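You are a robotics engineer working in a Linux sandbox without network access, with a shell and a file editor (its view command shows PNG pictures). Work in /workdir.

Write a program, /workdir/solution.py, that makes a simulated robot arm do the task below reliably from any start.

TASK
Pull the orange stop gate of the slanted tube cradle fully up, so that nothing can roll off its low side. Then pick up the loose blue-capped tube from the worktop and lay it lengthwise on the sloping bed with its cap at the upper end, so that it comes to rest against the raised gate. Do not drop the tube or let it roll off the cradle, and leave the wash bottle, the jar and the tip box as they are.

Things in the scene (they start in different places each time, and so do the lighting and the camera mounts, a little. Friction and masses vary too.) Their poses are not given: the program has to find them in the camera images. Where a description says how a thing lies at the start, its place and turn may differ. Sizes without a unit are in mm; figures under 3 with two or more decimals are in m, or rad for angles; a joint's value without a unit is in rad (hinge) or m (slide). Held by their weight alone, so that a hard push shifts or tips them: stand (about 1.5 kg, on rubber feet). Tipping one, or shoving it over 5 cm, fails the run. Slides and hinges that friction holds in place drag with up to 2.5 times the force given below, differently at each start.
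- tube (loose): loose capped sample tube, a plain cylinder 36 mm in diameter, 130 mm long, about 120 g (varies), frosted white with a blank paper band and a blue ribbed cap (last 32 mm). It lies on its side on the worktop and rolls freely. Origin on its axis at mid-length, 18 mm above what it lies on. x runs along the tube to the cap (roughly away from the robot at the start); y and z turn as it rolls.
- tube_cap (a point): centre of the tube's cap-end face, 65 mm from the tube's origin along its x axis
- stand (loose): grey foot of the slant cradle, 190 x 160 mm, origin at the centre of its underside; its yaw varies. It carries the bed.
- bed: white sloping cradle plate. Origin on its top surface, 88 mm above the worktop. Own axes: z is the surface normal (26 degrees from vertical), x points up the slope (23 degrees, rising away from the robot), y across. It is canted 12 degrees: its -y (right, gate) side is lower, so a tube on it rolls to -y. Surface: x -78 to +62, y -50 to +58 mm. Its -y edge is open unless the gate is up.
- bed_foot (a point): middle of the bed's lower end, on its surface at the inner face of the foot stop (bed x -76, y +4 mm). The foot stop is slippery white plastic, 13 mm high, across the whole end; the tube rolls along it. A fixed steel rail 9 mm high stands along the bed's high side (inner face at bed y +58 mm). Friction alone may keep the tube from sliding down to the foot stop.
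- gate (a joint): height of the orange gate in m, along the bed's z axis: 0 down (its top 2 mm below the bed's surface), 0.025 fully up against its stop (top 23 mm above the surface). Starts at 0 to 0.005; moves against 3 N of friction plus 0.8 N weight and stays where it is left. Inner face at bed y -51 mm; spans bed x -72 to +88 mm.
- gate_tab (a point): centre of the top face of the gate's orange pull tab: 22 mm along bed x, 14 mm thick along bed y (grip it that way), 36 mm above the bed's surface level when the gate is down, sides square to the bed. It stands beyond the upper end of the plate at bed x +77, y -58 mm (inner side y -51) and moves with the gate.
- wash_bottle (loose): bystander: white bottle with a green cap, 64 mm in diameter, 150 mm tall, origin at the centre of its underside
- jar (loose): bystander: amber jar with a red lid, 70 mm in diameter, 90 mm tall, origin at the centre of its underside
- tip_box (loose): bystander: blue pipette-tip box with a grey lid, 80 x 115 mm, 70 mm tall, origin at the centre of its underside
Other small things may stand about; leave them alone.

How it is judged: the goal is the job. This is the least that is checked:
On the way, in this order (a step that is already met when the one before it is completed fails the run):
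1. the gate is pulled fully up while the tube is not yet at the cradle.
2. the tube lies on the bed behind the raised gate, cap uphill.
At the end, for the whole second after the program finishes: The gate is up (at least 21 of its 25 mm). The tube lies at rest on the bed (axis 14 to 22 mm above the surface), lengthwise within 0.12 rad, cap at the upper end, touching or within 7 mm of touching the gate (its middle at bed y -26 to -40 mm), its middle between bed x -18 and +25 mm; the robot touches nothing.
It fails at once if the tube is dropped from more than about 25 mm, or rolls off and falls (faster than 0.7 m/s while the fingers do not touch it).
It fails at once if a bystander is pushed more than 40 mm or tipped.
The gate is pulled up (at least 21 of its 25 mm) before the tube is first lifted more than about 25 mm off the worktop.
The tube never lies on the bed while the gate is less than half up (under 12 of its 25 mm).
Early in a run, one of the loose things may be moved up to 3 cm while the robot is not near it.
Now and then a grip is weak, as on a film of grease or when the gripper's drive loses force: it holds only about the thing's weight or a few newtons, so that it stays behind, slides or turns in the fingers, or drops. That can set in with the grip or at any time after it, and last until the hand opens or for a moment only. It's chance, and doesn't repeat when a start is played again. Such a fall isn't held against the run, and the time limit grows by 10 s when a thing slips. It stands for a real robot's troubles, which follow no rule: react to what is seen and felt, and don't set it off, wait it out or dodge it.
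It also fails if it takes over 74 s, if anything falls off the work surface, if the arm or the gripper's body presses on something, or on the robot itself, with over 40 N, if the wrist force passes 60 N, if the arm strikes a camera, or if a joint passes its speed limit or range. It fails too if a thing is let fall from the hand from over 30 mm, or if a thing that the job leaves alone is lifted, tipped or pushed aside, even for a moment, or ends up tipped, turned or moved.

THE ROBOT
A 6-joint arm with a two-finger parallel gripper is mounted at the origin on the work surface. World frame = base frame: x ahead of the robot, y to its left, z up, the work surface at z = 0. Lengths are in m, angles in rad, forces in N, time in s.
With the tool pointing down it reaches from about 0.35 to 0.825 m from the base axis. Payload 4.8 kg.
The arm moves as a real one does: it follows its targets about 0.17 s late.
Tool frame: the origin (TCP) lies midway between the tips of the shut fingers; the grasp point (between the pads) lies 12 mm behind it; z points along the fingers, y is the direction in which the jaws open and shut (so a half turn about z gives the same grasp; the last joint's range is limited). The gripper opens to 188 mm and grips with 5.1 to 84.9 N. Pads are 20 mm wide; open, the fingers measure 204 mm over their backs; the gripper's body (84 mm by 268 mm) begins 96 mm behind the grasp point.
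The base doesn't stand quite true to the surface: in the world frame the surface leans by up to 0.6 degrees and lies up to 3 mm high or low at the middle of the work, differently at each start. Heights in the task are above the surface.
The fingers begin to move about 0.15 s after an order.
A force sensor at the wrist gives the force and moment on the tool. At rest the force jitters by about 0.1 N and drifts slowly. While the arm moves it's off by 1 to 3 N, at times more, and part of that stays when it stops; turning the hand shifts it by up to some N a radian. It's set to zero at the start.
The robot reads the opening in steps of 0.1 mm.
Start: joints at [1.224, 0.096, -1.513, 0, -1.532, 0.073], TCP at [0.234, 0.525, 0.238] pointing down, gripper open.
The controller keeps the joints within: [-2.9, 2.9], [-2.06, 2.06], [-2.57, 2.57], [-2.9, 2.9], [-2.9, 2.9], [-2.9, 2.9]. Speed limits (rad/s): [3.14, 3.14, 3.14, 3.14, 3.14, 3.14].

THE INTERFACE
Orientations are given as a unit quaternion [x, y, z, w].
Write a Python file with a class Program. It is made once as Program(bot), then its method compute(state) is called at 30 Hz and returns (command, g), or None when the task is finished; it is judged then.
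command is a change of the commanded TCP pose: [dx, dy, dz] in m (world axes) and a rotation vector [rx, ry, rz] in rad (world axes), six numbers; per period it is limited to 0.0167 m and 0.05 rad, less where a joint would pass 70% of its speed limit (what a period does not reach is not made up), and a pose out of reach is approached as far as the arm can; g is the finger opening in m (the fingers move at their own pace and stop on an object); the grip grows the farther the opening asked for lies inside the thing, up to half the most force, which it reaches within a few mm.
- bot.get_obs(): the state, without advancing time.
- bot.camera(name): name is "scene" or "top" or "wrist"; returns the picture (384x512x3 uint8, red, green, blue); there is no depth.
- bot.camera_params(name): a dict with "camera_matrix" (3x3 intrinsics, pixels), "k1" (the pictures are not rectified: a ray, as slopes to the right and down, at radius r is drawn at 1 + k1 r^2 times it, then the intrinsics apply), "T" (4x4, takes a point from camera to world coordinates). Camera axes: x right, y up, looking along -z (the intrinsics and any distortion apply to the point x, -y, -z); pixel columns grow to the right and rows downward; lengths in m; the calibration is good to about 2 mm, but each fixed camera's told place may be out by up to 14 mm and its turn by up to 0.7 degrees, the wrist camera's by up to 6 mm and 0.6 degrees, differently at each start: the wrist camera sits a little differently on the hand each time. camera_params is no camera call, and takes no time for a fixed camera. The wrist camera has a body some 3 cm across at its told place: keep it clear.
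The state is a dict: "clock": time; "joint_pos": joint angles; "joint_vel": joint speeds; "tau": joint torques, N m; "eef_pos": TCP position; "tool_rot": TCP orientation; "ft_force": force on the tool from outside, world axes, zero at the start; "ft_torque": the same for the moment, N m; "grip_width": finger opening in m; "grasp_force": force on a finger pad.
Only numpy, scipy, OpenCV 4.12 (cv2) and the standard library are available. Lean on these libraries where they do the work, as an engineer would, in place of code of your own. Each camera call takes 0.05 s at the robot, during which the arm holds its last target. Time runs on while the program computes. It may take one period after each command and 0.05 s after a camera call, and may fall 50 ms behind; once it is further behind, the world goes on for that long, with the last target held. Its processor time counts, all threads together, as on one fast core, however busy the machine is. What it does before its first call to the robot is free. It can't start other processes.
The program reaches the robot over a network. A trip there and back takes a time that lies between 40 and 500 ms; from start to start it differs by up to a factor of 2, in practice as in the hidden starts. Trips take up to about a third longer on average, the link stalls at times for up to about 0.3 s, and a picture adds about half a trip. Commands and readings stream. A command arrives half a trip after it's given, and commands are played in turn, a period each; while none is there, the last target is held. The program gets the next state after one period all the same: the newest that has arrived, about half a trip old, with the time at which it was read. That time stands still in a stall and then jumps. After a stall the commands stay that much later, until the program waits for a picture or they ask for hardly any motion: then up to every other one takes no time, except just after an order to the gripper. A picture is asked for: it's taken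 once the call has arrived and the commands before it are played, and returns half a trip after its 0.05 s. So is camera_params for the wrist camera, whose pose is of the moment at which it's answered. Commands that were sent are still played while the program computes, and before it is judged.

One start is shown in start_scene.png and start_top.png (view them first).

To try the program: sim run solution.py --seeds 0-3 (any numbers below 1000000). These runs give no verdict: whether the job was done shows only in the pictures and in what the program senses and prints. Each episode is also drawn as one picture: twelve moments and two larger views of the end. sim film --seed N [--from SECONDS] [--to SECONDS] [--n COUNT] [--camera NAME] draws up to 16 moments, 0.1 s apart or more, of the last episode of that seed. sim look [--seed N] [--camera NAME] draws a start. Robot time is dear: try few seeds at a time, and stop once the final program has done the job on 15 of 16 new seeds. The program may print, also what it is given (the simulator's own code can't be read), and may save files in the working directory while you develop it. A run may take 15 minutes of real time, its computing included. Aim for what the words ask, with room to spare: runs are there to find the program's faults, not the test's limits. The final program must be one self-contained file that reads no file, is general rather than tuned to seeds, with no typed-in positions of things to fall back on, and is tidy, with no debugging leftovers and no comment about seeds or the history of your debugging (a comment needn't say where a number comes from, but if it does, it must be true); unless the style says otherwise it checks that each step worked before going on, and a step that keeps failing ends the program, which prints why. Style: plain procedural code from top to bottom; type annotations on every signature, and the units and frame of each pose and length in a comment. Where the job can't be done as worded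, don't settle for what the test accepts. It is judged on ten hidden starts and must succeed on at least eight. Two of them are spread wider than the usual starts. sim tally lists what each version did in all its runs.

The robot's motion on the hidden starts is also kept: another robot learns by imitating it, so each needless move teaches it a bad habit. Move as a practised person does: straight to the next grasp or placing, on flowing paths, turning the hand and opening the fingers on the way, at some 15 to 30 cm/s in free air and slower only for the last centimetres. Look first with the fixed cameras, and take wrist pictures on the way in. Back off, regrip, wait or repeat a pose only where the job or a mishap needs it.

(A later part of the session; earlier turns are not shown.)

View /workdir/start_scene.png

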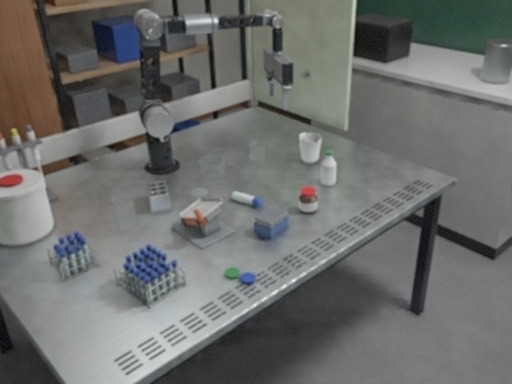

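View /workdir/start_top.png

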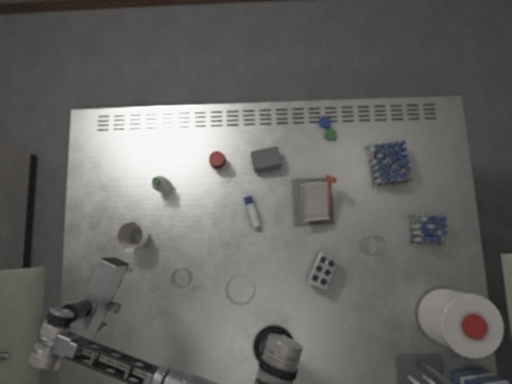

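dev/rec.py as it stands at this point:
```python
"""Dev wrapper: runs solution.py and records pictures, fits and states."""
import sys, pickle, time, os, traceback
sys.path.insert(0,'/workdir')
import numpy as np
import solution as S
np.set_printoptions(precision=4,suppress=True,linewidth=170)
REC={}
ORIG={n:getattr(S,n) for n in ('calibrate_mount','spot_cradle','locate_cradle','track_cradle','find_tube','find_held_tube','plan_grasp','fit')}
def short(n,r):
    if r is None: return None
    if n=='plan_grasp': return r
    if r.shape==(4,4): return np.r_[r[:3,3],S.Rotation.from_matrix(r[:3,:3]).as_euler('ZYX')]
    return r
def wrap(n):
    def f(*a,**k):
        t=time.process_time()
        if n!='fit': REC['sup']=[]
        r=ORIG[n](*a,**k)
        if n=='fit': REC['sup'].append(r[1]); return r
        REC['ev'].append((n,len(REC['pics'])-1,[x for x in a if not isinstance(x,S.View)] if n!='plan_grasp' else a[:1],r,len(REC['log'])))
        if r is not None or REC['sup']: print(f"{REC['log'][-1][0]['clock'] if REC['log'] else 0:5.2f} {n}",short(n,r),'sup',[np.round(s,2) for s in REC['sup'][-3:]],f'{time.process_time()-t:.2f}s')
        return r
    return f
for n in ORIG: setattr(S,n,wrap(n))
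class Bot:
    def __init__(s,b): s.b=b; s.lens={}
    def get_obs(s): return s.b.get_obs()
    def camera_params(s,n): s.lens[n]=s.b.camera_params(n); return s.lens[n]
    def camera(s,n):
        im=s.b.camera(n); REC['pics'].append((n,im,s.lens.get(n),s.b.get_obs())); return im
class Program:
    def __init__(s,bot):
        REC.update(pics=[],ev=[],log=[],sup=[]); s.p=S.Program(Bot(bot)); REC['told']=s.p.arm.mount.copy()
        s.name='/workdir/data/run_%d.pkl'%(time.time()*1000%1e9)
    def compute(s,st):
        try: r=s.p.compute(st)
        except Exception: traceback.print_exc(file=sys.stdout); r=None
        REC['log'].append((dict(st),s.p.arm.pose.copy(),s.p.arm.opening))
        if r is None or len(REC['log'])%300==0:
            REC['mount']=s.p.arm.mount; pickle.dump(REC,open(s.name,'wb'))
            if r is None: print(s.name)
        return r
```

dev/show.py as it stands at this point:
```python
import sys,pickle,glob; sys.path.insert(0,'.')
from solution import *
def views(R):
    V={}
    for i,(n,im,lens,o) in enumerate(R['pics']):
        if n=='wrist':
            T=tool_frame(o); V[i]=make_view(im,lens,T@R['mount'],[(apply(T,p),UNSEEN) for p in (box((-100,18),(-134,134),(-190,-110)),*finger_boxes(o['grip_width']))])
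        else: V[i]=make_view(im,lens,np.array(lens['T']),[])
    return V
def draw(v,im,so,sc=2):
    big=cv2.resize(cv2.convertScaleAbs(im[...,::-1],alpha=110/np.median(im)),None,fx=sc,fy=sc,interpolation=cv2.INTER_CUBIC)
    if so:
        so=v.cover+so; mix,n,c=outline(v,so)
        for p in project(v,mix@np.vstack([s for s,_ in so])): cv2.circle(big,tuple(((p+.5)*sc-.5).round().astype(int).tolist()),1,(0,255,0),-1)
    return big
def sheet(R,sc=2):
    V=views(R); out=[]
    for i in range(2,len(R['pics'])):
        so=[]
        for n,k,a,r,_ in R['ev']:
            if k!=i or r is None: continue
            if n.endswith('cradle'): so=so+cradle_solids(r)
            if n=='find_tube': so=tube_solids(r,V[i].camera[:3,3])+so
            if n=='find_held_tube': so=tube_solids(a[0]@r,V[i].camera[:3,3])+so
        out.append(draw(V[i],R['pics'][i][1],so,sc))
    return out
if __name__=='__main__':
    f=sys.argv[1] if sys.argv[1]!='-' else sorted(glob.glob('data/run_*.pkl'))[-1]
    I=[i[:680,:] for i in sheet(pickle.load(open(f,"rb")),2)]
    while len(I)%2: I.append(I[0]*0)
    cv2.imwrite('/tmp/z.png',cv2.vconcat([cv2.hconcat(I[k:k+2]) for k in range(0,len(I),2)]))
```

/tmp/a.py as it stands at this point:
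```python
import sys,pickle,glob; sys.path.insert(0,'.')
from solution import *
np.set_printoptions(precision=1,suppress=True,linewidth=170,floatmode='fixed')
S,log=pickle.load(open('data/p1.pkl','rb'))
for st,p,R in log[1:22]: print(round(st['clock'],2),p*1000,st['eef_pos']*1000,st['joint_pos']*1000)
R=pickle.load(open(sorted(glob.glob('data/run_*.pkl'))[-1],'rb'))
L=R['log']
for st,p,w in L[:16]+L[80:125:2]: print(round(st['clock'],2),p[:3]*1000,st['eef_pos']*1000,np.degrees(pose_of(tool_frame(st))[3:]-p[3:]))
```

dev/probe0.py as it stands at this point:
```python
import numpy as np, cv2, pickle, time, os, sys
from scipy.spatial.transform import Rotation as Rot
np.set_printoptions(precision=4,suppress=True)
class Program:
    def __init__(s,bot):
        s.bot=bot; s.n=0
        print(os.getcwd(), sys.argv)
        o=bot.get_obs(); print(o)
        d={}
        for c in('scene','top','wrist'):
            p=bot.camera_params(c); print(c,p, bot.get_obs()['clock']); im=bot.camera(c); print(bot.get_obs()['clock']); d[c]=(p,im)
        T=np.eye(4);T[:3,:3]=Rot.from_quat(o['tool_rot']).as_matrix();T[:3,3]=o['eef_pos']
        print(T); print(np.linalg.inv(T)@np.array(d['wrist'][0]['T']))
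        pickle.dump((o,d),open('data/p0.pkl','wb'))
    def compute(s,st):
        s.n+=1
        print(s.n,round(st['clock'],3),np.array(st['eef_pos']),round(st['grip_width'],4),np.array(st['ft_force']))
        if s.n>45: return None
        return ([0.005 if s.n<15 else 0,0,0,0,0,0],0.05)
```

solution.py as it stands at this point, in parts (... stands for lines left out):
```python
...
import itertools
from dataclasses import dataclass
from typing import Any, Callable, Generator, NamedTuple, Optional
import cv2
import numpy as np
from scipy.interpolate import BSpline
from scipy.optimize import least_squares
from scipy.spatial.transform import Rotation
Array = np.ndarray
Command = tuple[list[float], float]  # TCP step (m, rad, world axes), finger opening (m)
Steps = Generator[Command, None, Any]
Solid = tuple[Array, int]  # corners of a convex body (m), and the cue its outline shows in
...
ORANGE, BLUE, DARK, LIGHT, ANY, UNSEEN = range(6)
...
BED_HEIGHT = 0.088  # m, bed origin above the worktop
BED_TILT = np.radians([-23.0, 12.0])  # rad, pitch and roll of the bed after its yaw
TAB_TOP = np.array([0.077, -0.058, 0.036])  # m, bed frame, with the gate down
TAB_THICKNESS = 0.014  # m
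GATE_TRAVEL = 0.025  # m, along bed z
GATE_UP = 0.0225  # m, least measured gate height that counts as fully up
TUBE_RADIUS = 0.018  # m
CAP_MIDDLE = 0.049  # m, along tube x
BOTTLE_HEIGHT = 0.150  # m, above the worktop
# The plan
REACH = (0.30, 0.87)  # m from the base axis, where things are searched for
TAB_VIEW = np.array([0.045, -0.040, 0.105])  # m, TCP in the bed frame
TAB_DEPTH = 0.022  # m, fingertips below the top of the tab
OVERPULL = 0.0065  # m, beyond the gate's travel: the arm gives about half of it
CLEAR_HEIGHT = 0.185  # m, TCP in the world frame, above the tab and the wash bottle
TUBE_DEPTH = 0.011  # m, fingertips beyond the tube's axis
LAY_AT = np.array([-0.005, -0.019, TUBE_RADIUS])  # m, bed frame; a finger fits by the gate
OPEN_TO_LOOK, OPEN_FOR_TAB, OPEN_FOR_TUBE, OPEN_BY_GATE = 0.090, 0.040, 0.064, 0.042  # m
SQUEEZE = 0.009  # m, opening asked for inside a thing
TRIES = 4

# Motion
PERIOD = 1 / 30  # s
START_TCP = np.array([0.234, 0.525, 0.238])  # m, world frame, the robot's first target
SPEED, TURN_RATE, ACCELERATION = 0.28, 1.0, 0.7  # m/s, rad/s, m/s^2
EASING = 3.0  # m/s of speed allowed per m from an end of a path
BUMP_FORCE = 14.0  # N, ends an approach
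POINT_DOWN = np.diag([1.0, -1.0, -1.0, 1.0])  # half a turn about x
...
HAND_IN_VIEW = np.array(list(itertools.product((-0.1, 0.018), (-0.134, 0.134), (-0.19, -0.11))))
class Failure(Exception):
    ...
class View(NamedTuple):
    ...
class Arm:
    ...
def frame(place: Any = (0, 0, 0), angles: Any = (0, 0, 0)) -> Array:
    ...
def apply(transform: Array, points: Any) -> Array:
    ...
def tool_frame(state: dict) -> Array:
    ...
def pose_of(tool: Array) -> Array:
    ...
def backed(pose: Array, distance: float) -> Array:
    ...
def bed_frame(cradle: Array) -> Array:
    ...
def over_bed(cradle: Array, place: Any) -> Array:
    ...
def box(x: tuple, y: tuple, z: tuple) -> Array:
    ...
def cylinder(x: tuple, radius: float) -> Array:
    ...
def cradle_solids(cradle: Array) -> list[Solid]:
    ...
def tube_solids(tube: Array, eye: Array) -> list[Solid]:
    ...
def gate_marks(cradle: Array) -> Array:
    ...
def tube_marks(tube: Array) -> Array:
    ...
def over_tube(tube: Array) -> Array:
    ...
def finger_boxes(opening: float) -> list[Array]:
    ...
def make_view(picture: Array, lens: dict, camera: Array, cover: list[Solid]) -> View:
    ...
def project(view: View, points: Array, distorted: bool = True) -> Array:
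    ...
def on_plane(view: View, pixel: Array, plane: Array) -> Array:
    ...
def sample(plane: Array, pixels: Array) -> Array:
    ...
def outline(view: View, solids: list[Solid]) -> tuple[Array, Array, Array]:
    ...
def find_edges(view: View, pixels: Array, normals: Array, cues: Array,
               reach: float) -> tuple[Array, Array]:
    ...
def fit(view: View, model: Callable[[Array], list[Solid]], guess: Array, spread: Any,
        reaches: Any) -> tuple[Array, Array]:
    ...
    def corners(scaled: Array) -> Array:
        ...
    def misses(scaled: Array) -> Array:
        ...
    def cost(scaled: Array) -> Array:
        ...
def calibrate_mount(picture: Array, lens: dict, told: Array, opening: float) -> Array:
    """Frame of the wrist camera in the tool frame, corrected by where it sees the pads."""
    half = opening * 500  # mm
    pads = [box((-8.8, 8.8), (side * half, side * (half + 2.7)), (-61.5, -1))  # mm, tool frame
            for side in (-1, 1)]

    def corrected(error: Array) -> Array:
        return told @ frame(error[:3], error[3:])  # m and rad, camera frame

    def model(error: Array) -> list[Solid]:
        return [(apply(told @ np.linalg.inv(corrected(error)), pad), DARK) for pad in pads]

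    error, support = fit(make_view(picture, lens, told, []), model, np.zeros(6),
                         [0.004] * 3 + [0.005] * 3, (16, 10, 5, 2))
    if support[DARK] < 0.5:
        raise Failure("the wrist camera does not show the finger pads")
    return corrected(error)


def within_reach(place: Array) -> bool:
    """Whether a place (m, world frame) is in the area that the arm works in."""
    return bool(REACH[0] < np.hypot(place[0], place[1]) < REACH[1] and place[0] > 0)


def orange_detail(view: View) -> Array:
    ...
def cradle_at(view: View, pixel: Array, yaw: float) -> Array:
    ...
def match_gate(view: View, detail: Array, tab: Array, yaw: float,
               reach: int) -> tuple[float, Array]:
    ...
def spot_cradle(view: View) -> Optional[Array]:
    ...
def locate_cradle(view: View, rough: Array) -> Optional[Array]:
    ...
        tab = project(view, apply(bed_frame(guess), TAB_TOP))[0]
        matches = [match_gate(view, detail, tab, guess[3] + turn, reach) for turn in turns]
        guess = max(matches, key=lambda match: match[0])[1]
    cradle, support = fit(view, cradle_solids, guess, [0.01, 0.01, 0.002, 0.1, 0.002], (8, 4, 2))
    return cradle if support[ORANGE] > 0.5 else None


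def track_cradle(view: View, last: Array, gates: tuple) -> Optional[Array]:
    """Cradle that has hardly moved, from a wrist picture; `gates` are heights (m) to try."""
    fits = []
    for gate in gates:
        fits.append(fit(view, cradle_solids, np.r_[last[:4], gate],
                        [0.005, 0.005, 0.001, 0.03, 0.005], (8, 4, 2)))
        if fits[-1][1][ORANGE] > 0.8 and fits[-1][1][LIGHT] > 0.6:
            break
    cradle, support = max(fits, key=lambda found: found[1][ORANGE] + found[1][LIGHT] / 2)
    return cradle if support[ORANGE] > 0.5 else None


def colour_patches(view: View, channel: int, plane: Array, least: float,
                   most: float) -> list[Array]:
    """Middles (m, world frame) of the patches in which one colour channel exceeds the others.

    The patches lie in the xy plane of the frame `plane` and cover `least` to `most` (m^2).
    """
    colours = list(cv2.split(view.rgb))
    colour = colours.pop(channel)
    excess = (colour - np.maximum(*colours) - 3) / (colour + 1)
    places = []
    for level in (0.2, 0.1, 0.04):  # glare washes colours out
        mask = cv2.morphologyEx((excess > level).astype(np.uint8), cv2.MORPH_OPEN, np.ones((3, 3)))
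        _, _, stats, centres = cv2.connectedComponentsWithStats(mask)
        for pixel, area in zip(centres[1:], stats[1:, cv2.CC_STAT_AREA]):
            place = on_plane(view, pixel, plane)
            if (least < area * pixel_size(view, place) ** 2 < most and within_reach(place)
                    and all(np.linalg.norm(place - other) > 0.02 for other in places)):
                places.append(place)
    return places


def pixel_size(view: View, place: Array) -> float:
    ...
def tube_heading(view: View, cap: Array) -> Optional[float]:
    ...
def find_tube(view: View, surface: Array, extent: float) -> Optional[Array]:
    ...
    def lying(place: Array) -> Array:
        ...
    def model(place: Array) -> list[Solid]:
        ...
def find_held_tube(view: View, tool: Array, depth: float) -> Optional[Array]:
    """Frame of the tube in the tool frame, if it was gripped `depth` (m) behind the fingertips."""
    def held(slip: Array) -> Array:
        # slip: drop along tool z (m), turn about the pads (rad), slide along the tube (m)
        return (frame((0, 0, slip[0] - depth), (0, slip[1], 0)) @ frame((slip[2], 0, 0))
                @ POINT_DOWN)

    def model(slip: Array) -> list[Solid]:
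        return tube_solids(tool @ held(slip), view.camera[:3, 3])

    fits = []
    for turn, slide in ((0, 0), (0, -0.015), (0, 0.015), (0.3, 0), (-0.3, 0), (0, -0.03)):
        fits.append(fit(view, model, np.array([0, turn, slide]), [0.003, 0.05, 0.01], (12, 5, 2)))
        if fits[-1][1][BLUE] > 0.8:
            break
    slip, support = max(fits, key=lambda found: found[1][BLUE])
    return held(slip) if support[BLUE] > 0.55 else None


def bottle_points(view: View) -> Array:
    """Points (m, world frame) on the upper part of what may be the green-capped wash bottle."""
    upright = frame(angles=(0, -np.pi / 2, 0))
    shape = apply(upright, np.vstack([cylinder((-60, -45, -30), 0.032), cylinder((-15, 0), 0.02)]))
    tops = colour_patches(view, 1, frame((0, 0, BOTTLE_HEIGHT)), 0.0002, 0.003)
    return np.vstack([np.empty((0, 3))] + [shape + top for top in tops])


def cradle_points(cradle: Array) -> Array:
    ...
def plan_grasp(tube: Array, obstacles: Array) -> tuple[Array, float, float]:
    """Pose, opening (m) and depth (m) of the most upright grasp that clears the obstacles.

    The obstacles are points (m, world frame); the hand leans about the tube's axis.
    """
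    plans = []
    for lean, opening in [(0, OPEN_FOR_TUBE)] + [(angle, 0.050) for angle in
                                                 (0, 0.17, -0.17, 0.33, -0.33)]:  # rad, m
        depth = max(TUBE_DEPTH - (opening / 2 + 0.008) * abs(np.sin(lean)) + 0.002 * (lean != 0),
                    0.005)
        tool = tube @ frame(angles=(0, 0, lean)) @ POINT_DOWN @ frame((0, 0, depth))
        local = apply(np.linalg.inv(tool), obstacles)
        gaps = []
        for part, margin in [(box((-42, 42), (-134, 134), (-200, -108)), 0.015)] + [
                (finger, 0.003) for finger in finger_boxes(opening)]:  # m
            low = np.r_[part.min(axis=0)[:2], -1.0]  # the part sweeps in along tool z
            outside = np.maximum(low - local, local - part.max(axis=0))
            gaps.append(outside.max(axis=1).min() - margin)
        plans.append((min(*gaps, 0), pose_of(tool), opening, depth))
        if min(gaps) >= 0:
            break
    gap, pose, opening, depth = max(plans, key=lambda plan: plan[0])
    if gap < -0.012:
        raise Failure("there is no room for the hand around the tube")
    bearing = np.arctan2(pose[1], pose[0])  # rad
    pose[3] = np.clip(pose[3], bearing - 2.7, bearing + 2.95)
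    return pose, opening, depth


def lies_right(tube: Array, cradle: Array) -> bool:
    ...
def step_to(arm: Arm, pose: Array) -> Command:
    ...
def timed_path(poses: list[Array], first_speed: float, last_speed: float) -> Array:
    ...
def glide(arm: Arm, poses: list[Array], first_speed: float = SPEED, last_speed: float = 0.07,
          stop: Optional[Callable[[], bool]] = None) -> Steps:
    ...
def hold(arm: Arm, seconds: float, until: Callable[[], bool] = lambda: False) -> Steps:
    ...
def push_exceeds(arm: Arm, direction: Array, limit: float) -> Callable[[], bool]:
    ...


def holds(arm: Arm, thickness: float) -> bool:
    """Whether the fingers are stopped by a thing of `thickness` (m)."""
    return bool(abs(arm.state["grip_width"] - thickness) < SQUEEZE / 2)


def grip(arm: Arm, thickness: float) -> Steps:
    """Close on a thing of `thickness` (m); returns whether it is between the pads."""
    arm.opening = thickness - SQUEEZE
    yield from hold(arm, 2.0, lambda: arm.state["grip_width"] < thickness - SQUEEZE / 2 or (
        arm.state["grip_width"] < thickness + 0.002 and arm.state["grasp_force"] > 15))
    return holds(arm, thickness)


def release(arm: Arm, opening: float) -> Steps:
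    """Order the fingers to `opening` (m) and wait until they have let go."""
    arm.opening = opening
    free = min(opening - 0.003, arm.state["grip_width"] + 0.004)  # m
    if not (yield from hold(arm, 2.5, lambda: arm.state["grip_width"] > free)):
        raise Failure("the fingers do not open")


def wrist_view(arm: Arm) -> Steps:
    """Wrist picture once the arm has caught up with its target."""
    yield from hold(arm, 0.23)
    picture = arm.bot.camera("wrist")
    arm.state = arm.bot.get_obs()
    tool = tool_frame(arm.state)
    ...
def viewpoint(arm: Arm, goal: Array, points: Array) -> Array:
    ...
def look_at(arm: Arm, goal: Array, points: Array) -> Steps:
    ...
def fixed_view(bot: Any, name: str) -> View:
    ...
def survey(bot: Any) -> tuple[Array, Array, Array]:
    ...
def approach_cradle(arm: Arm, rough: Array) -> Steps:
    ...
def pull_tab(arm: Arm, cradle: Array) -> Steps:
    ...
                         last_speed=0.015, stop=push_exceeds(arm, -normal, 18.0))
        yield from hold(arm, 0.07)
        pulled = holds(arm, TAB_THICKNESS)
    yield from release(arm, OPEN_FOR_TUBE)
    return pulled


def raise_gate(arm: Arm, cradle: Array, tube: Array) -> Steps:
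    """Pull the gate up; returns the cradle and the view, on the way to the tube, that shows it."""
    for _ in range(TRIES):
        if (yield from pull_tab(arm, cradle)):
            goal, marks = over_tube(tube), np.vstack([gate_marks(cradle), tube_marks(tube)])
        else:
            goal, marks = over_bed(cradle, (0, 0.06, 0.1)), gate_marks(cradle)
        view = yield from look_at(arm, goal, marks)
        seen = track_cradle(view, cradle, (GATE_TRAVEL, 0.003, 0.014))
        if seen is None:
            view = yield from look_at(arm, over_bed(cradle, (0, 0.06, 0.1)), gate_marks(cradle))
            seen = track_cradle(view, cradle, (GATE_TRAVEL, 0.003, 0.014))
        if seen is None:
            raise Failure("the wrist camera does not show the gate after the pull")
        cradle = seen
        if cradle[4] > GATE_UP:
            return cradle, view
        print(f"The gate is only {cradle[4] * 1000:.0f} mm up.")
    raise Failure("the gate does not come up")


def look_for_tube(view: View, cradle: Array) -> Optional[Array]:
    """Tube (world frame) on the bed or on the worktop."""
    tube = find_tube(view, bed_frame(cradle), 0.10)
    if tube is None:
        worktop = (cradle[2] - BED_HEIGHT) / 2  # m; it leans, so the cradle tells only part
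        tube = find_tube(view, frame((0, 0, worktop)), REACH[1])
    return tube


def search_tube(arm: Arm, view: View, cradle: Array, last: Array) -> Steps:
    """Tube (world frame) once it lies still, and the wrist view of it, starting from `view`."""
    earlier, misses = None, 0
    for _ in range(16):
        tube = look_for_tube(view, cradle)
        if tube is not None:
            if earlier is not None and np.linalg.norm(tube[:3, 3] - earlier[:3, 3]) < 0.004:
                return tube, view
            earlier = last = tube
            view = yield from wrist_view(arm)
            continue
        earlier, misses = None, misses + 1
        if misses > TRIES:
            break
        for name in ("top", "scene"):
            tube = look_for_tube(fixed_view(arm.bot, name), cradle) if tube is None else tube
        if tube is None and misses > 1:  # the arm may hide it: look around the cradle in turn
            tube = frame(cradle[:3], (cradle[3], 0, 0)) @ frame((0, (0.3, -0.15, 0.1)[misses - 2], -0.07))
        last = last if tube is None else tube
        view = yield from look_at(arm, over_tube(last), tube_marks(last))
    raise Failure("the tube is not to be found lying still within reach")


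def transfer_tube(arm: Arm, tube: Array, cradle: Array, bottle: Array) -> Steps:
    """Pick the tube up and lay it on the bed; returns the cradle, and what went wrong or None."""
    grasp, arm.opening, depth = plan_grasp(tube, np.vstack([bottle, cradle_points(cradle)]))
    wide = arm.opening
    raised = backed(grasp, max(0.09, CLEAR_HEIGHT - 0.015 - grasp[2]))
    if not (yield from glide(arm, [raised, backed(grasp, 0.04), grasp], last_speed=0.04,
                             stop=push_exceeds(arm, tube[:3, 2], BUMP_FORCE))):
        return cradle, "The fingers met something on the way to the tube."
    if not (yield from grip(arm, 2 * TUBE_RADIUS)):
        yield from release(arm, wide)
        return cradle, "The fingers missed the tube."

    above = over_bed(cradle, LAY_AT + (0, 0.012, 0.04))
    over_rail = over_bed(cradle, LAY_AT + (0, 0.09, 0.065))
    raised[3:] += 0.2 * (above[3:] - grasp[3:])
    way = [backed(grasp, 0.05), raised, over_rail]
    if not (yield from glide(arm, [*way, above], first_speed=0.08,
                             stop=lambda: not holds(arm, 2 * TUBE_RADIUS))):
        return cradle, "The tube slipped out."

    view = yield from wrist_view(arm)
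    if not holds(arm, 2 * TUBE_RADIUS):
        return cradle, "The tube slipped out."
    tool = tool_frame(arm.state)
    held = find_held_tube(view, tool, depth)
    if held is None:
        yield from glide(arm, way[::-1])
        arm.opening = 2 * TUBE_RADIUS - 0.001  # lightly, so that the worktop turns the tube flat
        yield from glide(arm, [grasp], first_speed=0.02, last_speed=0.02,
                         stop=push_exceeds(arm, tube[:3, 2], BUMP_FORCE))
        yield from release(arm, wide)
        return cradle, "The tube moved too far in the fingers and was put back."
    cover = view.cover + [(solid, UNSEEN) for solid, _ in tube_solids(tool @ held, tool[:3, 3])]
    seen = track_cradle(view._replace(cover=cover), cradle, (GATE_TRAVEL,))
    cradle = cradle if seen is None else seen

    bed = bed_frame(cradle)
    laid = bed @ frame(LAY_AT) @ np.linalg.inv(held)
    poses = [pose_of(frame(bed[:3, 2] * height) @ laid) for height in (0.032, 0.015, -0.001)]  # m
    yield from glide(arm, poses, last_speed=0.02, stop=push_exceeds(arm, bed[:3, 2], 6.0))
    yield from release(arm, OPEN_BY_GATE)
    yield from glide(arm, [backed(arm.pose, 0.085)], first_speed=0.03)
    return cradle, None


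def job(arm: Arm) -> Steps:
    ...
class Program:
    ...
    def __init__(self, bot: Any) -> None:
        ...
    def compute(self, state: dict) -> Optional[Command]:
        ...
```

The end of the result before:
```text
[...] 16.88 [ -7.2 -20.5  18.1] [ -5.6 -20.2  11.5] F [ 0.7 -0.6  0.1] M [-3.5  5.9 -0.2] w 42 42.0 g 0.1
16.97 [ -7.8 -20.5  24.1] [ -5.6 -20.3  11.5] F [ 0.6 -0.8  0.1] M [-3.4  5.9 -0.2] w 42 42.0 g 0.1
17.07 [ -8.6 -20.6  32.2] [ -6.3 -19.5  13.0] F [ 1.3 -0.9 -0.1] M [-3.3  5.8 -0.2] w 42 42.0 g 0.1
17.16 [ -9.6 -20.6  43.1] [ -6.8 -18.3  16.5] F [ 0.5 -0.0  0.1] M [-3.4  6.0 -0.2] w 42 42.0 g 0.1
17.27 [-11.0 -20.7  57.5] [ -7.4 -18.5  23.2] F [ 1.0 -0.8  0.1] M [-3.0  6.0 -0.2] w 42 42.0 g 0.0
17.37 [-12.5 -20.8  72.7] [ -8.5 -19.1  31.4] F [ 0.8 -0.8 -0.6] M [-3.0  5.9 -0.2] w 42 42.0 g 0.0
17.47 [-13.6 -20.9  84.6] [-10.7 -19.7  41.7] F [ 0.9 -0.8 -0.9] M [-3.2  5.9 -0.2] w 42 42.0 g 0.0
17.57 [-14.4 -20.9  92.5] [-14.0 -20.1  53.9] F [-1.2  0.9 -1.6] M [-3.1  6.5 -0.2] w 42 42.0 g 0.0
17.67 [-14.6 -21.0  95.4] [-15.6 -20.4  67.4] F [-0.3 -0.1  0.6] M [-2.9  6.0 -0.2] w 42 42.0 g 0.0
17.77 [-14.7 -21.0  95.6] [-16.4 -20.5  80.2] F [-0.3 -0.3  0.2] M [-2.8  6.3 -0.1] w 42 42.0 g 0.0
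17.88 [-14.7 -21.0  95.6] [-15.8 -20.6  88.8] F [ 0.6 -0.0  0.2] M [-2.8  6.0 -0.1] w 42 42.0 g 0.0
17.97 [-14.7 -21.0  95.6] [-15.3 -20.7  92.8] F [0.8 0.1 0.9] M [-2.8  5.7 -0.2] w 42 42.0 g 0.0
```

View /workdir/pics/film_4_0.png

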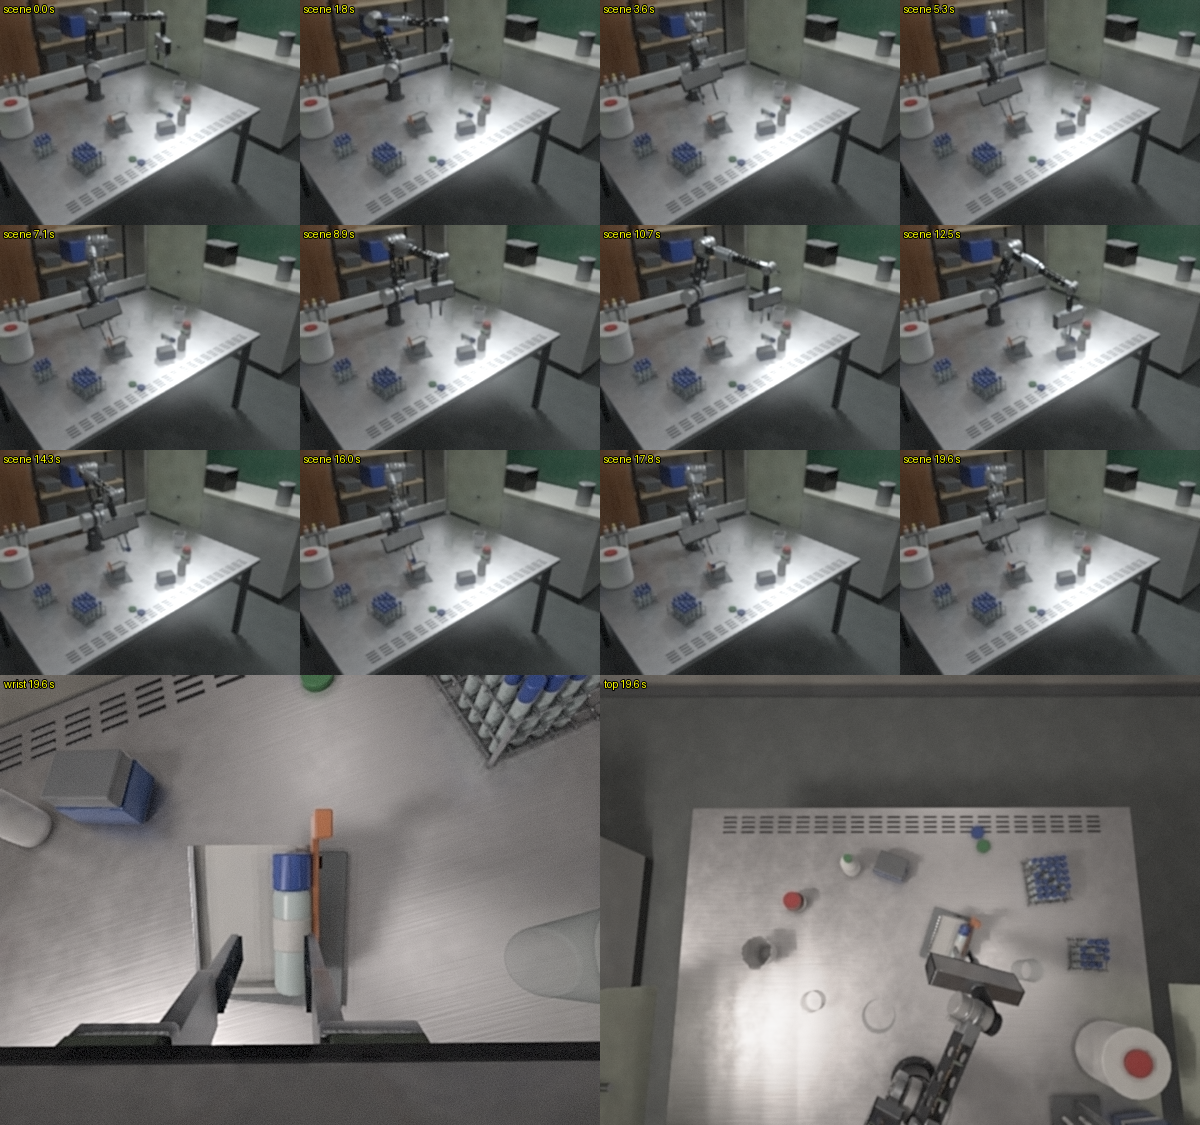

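```bash
cd /workdir; python3 - <<'E'
s=open('solution.py').read()
def rep(a,b):
    global s
    assert s.count(a)==1,a
    s=s.replace(a,b)
def between(a,b,new):
    global s
    s=s[:s.index(a)]+new+s[s.index(b):]
rep("[-0.005, -0.019, TUBE_RADIUS]","[-0.005, -0.018, TUBE_RADIUS]")
between("def track_cradle","def colour_patches",'''def behind(view: View, solids: list[Solid]) -> View:
    """The view without what the solids (world frame) hide."""
    return view._replace(cover=view.cover + [(corners, UNSEEN) for corners, _ in solids])


def measure_gate(view: View, last: Array) -> Optional[Array]:
    """Cradle with its gate's height, from a wrist picture that shows the gate's inner face."""
    fits = []
    for gate in (GATE_TRAVEL, 0.003, 0.014):  # m
        fits.append(fit(view, cradle_solids, np.r_[last[:4], gate],
                        [0.005, 0.005, 0.001, 0.03, 0.005], (8, 4, 2)))
        if fits[-1][1][ORANGE] > 0.8 and fits[-1][1][LIGHT] > 0.6:
            break
    cradle, support = max(fits, key=lambda found: found[1][ORANGE] + found[1][LIGHT] / 2)
    return cradle if support[ORANGE] > 0.5 else None


def track_cradle(view: View, last: Array) -> Array:
    """Cradle with the gate up, refined by a wrist picture from straight above the bed."""
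    # From there the gate's inner face only mirrors the bed, so it is left out.
    mirror = apply(bed_frame(last), box((-72, 88), (-51, -46), (-6, 61)))
    cradle, support = fit(behind(view, [(mirror, UNSEEN)]), cradle_solids,
                          np.r_[last[:4], GATE_TRAVEL], [0.004, 0.004, 0.001, 0.02, 1e-4], (7, 4, 2))
    return cradle if support[ORANGE] > 0.5 else last


''')
between("    def model(slip: Array)","def bottle_points",'''    def model(slip: Array) -> list[Solid]:
        tube = tool @ held(slip)
        end_face = apply(tube, cylinder((65,), TUBE_RADIUS))  # seen edge-on, it has no colour
        return [(end_face, UNSEEN), *tube_solids(tube, view.camera[:3, 3])]

    slip, support = fit(view, model, np.zeros(3), [0.002, 0.005, 0.01], (12, 5, 2))
    if support[BLUE] > 0.75 and abs(slip[0]) < 0.005:
        return held(slip)
    fits = [fit(view, model, np.array([0, turn, slide]), [0.002, 0.1, 0.01], (12, 5, 2))
            for turn in (-0.25, 0.25) for slide in (-0.022, 0, 0.022)]
    slip, support = max(fits, key=lambda found: found[1][BLUE] + found[1][ANY] / 2)
    return held(slip) if support[BLUE] > 0.6 and abs(slip[1]) < 0.45 else None


''')
between("    for lean, opening in [(0, OPEN","        tool = tube @ frame(angles=(0, 0, lean))",'''    leans = (0, 0.11, -0.11, 0.22, -0.22, 0.33, -0.33)  # rad
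    for lean, opening in [(0, OPEN_FOR_TUBE)] + [(lean, OPEN_IN_A_GAP) for lean in leans]:
        depth = TUBE_DEPTH - 0.014 * abs(lean)  # m; leaning lowers one fingertip
''')
rep("OPEN_TO_LOOK, OPEN_FOR_TAB, OPEN_FOR_TUBE, OPEN_BY_GATE = 0.090, 0.040, 0.064, 0.042  # m\n","OPEN_TO_LOOK, OPEN_FOR_TAB = 0.090, 0.040  # m\nOPEN_FOR_TUBE, OPEN_IN_A_GAP, OPEN_BY_GATE = 0.064, 0.050, 0.042  # m\nGATE_VIEW = np.array([0.0, 0.12, 0.1])  # m, TCP in the bed frame\n")
between("def grip(","def release",'''def grip(arm: Arm, thickness: float) -> Steps:
    """Close on a thing of `thickness` (m), afresh if the grip is weak; returns whether it holds."""
    def firm() -> bool:
        return arm.state["grasp_force"] > FIRM_GRIP

    for _ in range(TRIES):
        arm.opening = thickness - SQUEEZE
        yield from hold(arm, 2.0, lambda: firm() or arm.state["grip_width"] < thickness + 0.001)
        yield from hold(arm, 0.35, firm)
        if firm() or not holds(arm, thickness):
            return holds(arm, thickness)
        print("The grip is weak.")
        yield from release(arm, thickness + 0.014)
    return False


''')
rep("TRIES = 4\n","FIRM_GRIP = 15.0  # N on a pad\nTRIES = 4\n")
between("def raise_gate","def look_for_tube",'''def inspect_gate(arm: Arm, cradle: Array) -> Steps:
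    """Look at the gate from the high side of the bed; returns the cradle and the view."""
    for _ in range(2):
        view = yield from look_at(arm, over_bed(cradle, GATE_VIEW), gate_marks(cradle))
        tube = find_tube(view, bed_frame(cradle), 0.10)
        seen = measure_gate(view if tube is None else behind(view, tube_solids(tube, tube[:3, 3])),
                            cradle)
        if seen is not None:
            return seen, view
    raise Failure("the wrist camera does not show the gate")


def raise_gate(arm: Arm, cradle: Array, tube: Array) -> Steps:
    """Pull the gate up; returns the cradle and the view, on the way to the tube, that shows it."""
    for _ in range(TRIES):
        seen = None
        if (yield from pull_tab(arm, cradle)):
            marks = np.vstack([gate_marks(cradle), tube_marks(tube)])
            view = yield from look_at(arm, over_tube(tube), marks)
            seen = measure_gate(view, cradle)
        if seen is None:
            seen, view = yield from inspect_gate(arm, cradle)
        cradle = seen
        print(f"The gate is {cradle[4] * 1000:.0f} mm up.")
        if cradle[4] > GATE_UP:
            return cradle, view
    raise Failure("the gate does not come up")


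''')
between("def search_tube","def transfer_tube",'''def search_tube(arm: Arm, view: View, cradle: Array) -> Steps:
    """Tube (world frame) once it lies still, and the wrist view of it, starting from `view`."""
    # Where to look (m along the cradle's y) if no camera shows it: the arm may be hiding it.
    sides = [0.3, -0.15, 0.1]
    earlier = None
    for _ in range(14):
        tube = look_for_tube(view, cradle)
        if tube is None:
            for name in ("top", "scene"):
                tube = look_for_tube(fixed_view(arm.bot, name), cradle) if tube is None else tube
            if tube is None and not sides:
                break
            if tube is None:
                tube = frame(cradle[:3] * (1, 1, 0), (cradle[3], 0, 0)) @ frame((0, sides.pop(0), 0))
            earlier, view = None, (yield from look_at(arm, over_tube(tube), tube_marks(tube)))
        elif earlier is not None and np.linalg.norm(tube[:3, 3] - earlier[:3, 3]) < 0.003:
            return tube, view
        else:
            earlier, view = tube, (yield from wrist_view(arm))
    raise Failure("the tube is not to be found lying still within reach")


''')
between("    cover = view.cover + [(solid, UNSEEN) for solid, _ in tube_solids(tool @ held","    bed = bed_frame(cradle)\n    laid",'''    cradle = track_cradle(behind(view, tube_solids(tool @ held, tool[:3, 3])), cradle)

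''')
between("def job(","class Program",'''def placed_well(arm: Arm, cradle: Array) -> Steps:
    """Whether the wrist camera shows the tube lying against the gate as it should."""
    view = yield from wrist_view(arm)
    tube = find_tube(view, bed_frame(cradle), 0.10)
    if tube is None:
        return False
    return lies_right(tube, track_cradle(behind(view, tube_solids(tube, tube[:3, 3])), cradle))


def recover(arm: Arm, cradle: Array, last: Array) -> Steps:
    """Cradle, tube and wrist view after a mishap with the tube, which was last seen at `last`."""
    if np.linalg.norm(arm.pose[:2] - cradle[:2]) < 0.15:  # m; it may have struck the gate
        cradle, view = yield from inspect_gate(arm, cradle)
        if cradle[4] < GATE_UP:
            cradle, view = yield from raise_gate(arm, cradle, last)
    else:
        below = frame(arm.pose[:3] * (1, 1, 0), (arm.pose[3], 0, 0))
        view = yield from look_at(arm, over_tube(below), tube_marks(below))
    tube, view = yield from search_tube(arm, view, cradle)
    return cradle, tube, view


def job(arm: Arm) -> Steps:
    """The whole task."""
    cradle, rough_tube, bottle = survey(arm.bot)
    arm.mount = calibrate_mount(arm.bot.camera("wrist"), arm.lens, arm.mount,
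                                arm.state["grip_width"])
    cradle = yield from approach_cradle(arm, cradle)
    cradle, view = yield from raise_gate(arm, cradle, rough_tube)
    tube = look_for_tube(view, cradle)
    if tube is None:
        view = yield from look_at(arm, over_tube(rough_tube), tube_marks(rough_tube))
        tube, view = yield from search_tube(arm, view, cradle)
    bottle[:, :2] += tube[:2, 3] - rough_tube[:2, 3]  # the fixed camera is as far out on both
    for _ in range(TRIES):
        bottle = np.vstack([bottle, bottle_points(view)])
        cradle, mishap = yield from transfer_tube(arm, tube, cradle, bottle)
        if mishap is None and (yield from placed_well(arm, cradle)):
            break
        print(mishap or "The tube does not seem to lie right.")
        cradle, tube, view = yield from recover(arm, cradle, tube)
        if lies_right(tube, cradle):
            break
    else:
        raise Failure("the tube could not be laid against the gate")
    print("The tube lies against the raised gate.")


''')
open('solution.py','w').write(s)
t=open('dev/rec.py').read()
t=t.replace("'track_cradle',","'track_cradle','measure_gate','lies_right',").replace("    if n=='plan_grasp': return r","    if n in('plan_grasp','lies_right'): return r")
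t=t.replace("        if r is not None or REC['sup']:","        if n=='lies_right': print('   tube in bed',short('',np.linalg.inv(S.bed_frame(a[1]))@a[0]))\n        if r is not None or REC['sup']:")
open('dev/rec.py','w').write(t)
t=open('dev/show.py').read()
t=t.replace("n.endswith('cradle')","n.endswith('cradle') or n=='measure_gate'")
open('dev/show.py','w').write(t)
E
cat > /tmp/a.py <<'E'
import sys,pickle,glob; sys.path.insert(0,'.'); sys.path.insert(0,'dev')
from show import *
import solution as S
np.set_printoptions(precision=4,suppress=True,linewidth=170)
F=S.fit
def ff(*a):
    r=F(*a); print('   ',r); return r
S.fit=ff
R=pickle.load(open(sorted(glob.glob('data/run_*.pkl'))[-1],'rb')); V=views(R)
c=[e[3] for e in R['ev'] if e[0]=='track_cradle'][0]
T=tool_frame(R['pics'][4][3]); h=find_held_tube(V[4],T,.011)
c=track_cradle(behind(V[4],tube_solids(T@h,T[:3,3])),c)
t=find_tube(V[5],bed_frame(c),.1); c2=track_cradle(behind(V[5],tube_solids(t,t[:3,3])),c); print((np.linalg.inv(bed_frame(c2))@t)[:3,3])
# wrist calibration on other starts
o,d=pickle.load(open('data/p0.pkl','rb')); lens=d['wrist'][0]; told=R['told']; I=[]
for i in range(20):
    im=cv2.imread(f'data/look/wrist_{i}.png')[...,::-1]; m=calibrate_mount(im,lens,told,.188)
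    v=make_view(im,lens,m,[]); I.append(draw(v,im,[(box((-8.8,8.8),(s*94,s*96.7),(-61.5,-1)),DARK) for s in(-1,1)],1)[195:320])
cv2.imwrite('/tmp/z.png',cv2.vconcat([cv2.hconcat(I[k:k+4]) for k in range(0,20,4)]))
E
python3 /tmp/a.py
```

View /tmp/z.png

```text
    (array([ 0.003 , -0.0024, -0.0006]), array([0.    , 0.9641, 0.    , 0.    , 0.5892]))
    (array([ 0.4939, -0.1276,  0.0888, -0.3206,  0.025 ]), array([0.9986, 0.    , 0.5412, 0.9358, 0.    ]))
    (array([-0.0113, -0.0332,  0.0134,  6.2823]), array([0.    , 0.9765, 0.    , 0.    , 0.6978]))
    (array([ 0.4941, -0.1279,  0.0883, -0.3177,  0.025 ]), array([1.    , 0.    , 0.7701, 0.718 , 0.    ]))
[-0.0114 -0.0328  0.0139]
    (array([-0.0027,  0.0033, -0.0028, -0.0084, -0.0017,  0.0038]), array([0.    , 0.    , 0.9929, 0.    , 0.    ]))
    (array([ 0.003 ,  0.0026, -0.0022, -0.0054, -0.0004,  0.0019]), array([0.    , 0.    , 0.9928, 0.    , 0.    ]))
    (array([-0.0016,  0.0044,  0.0001,  0.0025,  0.004 ,  0.0006]), array([0.    , 0.    , 0.7687, 0.    , 0.    ]))
    (array([-0.0008,  0.0003, -0.0049, -0.0036,  0.0004,  0.0028]), array([0.    , 0.    , 0.7961, 0.    , 0.    ]))
    (array([-0.0013, -0.002 ,  0.002 , -0.0068, -0.0005,  0.001 ]), array([0.    , 0.    , 0.9773, 0.    , 0.    ]))
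    (array([-0.002 , -0.0046, -0.0006,  0.0014,  0.0032,  0.0013]), array([0.    , 0.    , 0.8735, 0.    , 0.    ]))
    (array([-0.0032,  0.0013, -0.0062, -0.0039, -0.0019,  0.0028]), array([0.    , 0.    , 0.9405, 0.    , 0.    ]))
    (array([ 0.0004,  0.0003, -0.0031, -0.0054,  0.0005,  0.0043]), array([0.    , 0.    , 0.8993, 0.    , 0.    ]))
    (array([ 0.0009,  0.0016, -0.003 ,  0.0047,  0.0024,  0.0028]), array([0.    , 0.    , 0.9812, 0.    , 0.    ]))
    (array([-0.003 ,  0.0003, -0.0036, -0.0045,  0.0036,  0.0008]), array([0.    , 0.    , 0.8669, 0.    , 0.    ]))
    (array([ 0.0026,  0.0028,  0.0016, -0.006 , -0.0019,  0.0002]), array([0.    , 0.    , 0.9852, 0.    , 0.    ]))
    (array([-0.0022,  0.004 ,  0.0014,  0.0013,  0.0065,  0.0032]), array([0.    , 0.    , 0.9852, 0.    , 0.    ]))
    (array([-0.0003, -0.0008, -0.0065, -0.0016, -0.0001,  0.0004]), array([0.    , 0.    , 0.9509, 0.    , 0.    ]))
    (array([-0.0019, -0.0002, -0.0016, -0.014 ,  0.0025,  0.0003]), array([0.    , 0.    , 0.7947, 0.    , 0.    ]))
    (array([-0.0023,  0.0028, -0.0024, -0.0029, -0.0004,  0.0006]), array([0.    , 0.    , 0.9357, 0.    , 0.    ]))
    (array([ 0.0018, -0.0006,  0.0016,  0.0171,  0.0006,  0.0012]), array([0.    , 0.    , 0.7235, 0.    , 0.    ]))
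    (array([ 0.0004,  0.0037, -0.0045, -0.0007,  0.0037,  0.0024]), array([0.    , 0.    , 0.9051, 0.    , 0.    ]))
    (array([-0.    , -0.0024, -0.0065,  0.004 ,  0.0028,  0.0023]), array([0.    , 0.    , 0.9762, 0.    , 0.    ]))
    (array([-0.0021,  0.0045, -0.0053,  0.0034,  0.0005,  0.0012]), array([0.    , 0.    , 0.9643, 0.    , 0.    ]))
    (array([ 0.0023,  0.0016, -0.0021,  0.0037,  0.0024, -0.0019]), array([0.    , 0.    , 0.9783, 0.    , 0.    ]))
```

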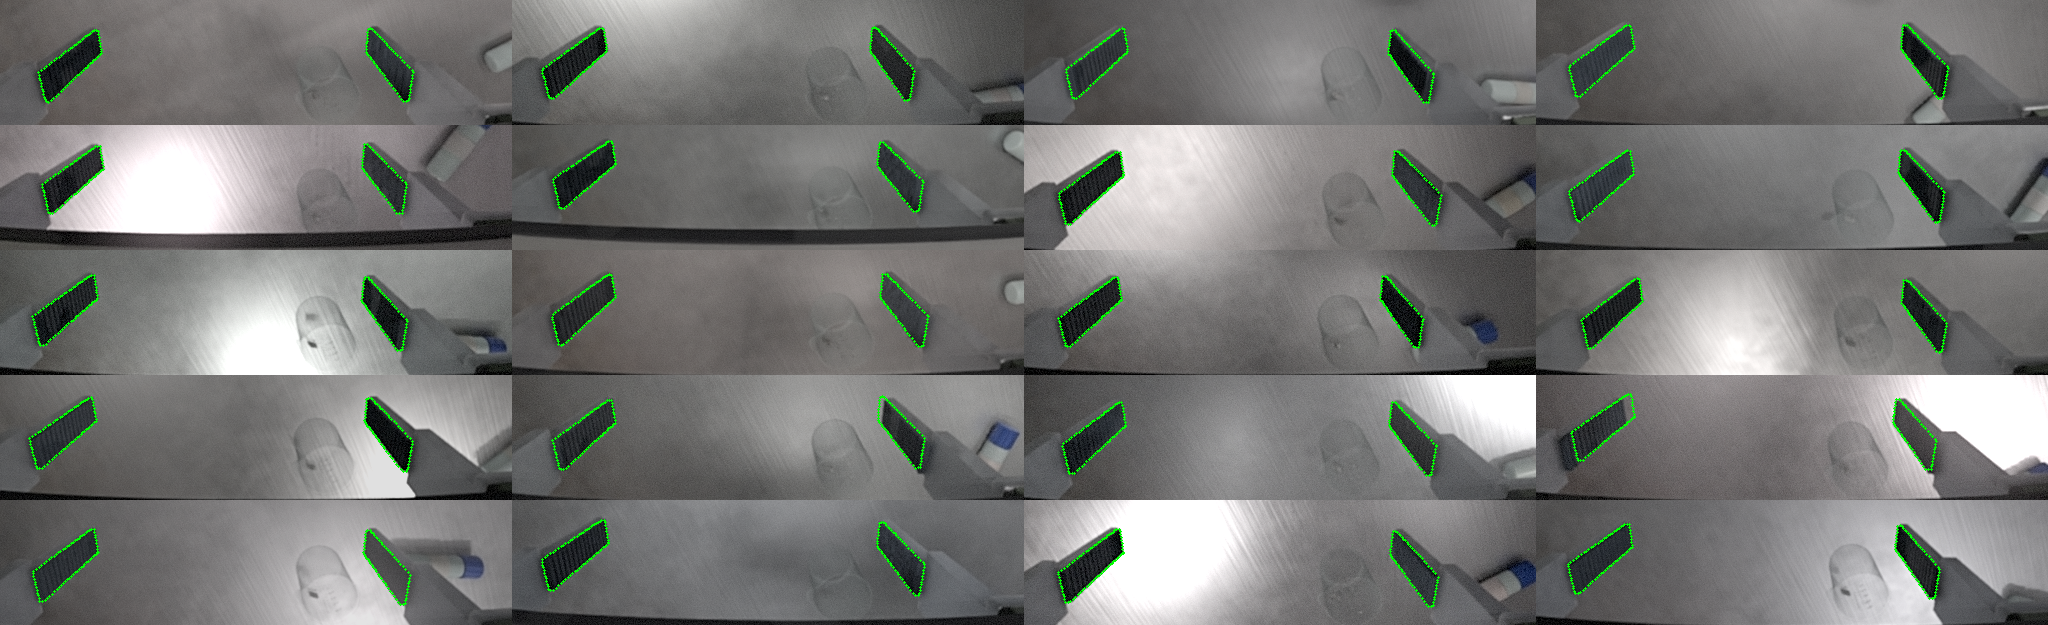

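```bash
cd /workdir; python3 - <<'E'
s=open('solution.py').read()
a=s.index("    error, support = fit(make_view(picture"); b=s.index("def within_reach")
s=s[:a]+'''    view, fits = make_view(picture, lens, told, []), []
    for shift in np.vstack([np.zeros(3), 0.004 * np.eye(3), -0.004 * np.eye(3)]):  # m
        fits.append(fit(view, model, np.r_[shift, 0, 0, 0], [0.005] * 3 + [0.004] * 3,
                        (12, 8, 4, 2)))
        if fits[-1][1][DARK] > 0.92:
            break
    error, support = max(fits, key=lambda found: found[1][DARK])
    if support[DARK] < 0.4:
        raise Failure("the wrist camera does not show the finger pads")
    return corrected(error)


'''+s[b:]
open('solution.py','w').write(s)
t=open('/tmp/a.py').read()
t=t.replace("S.fit=ff","").replace("    v=make_view(im,lens,m","    print(i,(m[:3,3]-told[:3,3])*1000)\n    v=make_view(im,lens,m")
t+='''
B=bed_frame(c2)
def model(p):
    T=B@frame((p[0],p[1],.018),(p[2],0,0))
    return [(apply(T,cylinder((33,p[5]*1000),p[3])),BLUE),(apply(T,cylinder((p[6]*1000,33),p[4])),ANY)]
print(fit(V[5],model,np.array([-.011,-.033,0,.018,.018,.065,-.065]),[.003,.003,.05,.002,.002,.002,.002],(3,2,2)))
def model(p):
    T0=T@frame((p[0],p[1],-.011))@POINT_DOWN
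    return [(apply(T0,cylinder((65,),.018)),UNSEEN),(apply(T0,cylinder((33,65),p[2])),BLUE),(apply(T0,cylinder((-65,33),p[3])),ANY)]
print(fit(V[4],model,np.array([0,0,.018,.018]),[.003,.003,.002,.002],(3,2,2)))
'''
open('/tmp/a.py','w').write(t)
E
python3 /tmp/a.py
```

View /tmp/z.png

```text
[-0.0114 -0.0328  0.0139]
0 [ 2.6028 -2.7895  3.6513]
1 [2.0651 2.9646 2.8285]
2 [ 4.4291 -1.9162  0.8103]
3 [-0.852  -0.8835  4.7969]
4 [-1.3863 -1.3231 -2.3933]
5 [-4.5104 -2.1177 -0.6366]
6 [-0.2181 -3.1909  6.3958]
7 [-0.3213  0.3381  3.1937]
8 [0.9687 0.8206 3.3296]
9 [-0.673  -3.2852  3.463 ]
10 [ 3.129   2.6673 -0.7596]
11 [ 4.3836 -2.5974 -0.2949]
12 [-2.4035 -0.3655  6.0624]
13 [-0.2082 -3.9753  4.7102]
14 [ 2.1592 -2.2829  3.0847]
15 [-1.2199  4.1432  5.938 ]
16 [2.5784 0.1452 5.319 ]
17 [-3.927  -0.1126  5.6613]
18 [ 3.0124 -2.0932  6.3114]
19 [0.9315 2.3419 2.4319]
(array([-0.0107, -0.0337,  0.0085,  0.0174,  0.0187,  0.0636, -0.0631]), array([0.    , 1.    , 0.    , 0.    , 0.9606]))
(array([ 0.0002, -0.0001,  0.0172,  0.0174]), array([0.    , 0.9993, 0.    , 0.    , 0.7755]))
```

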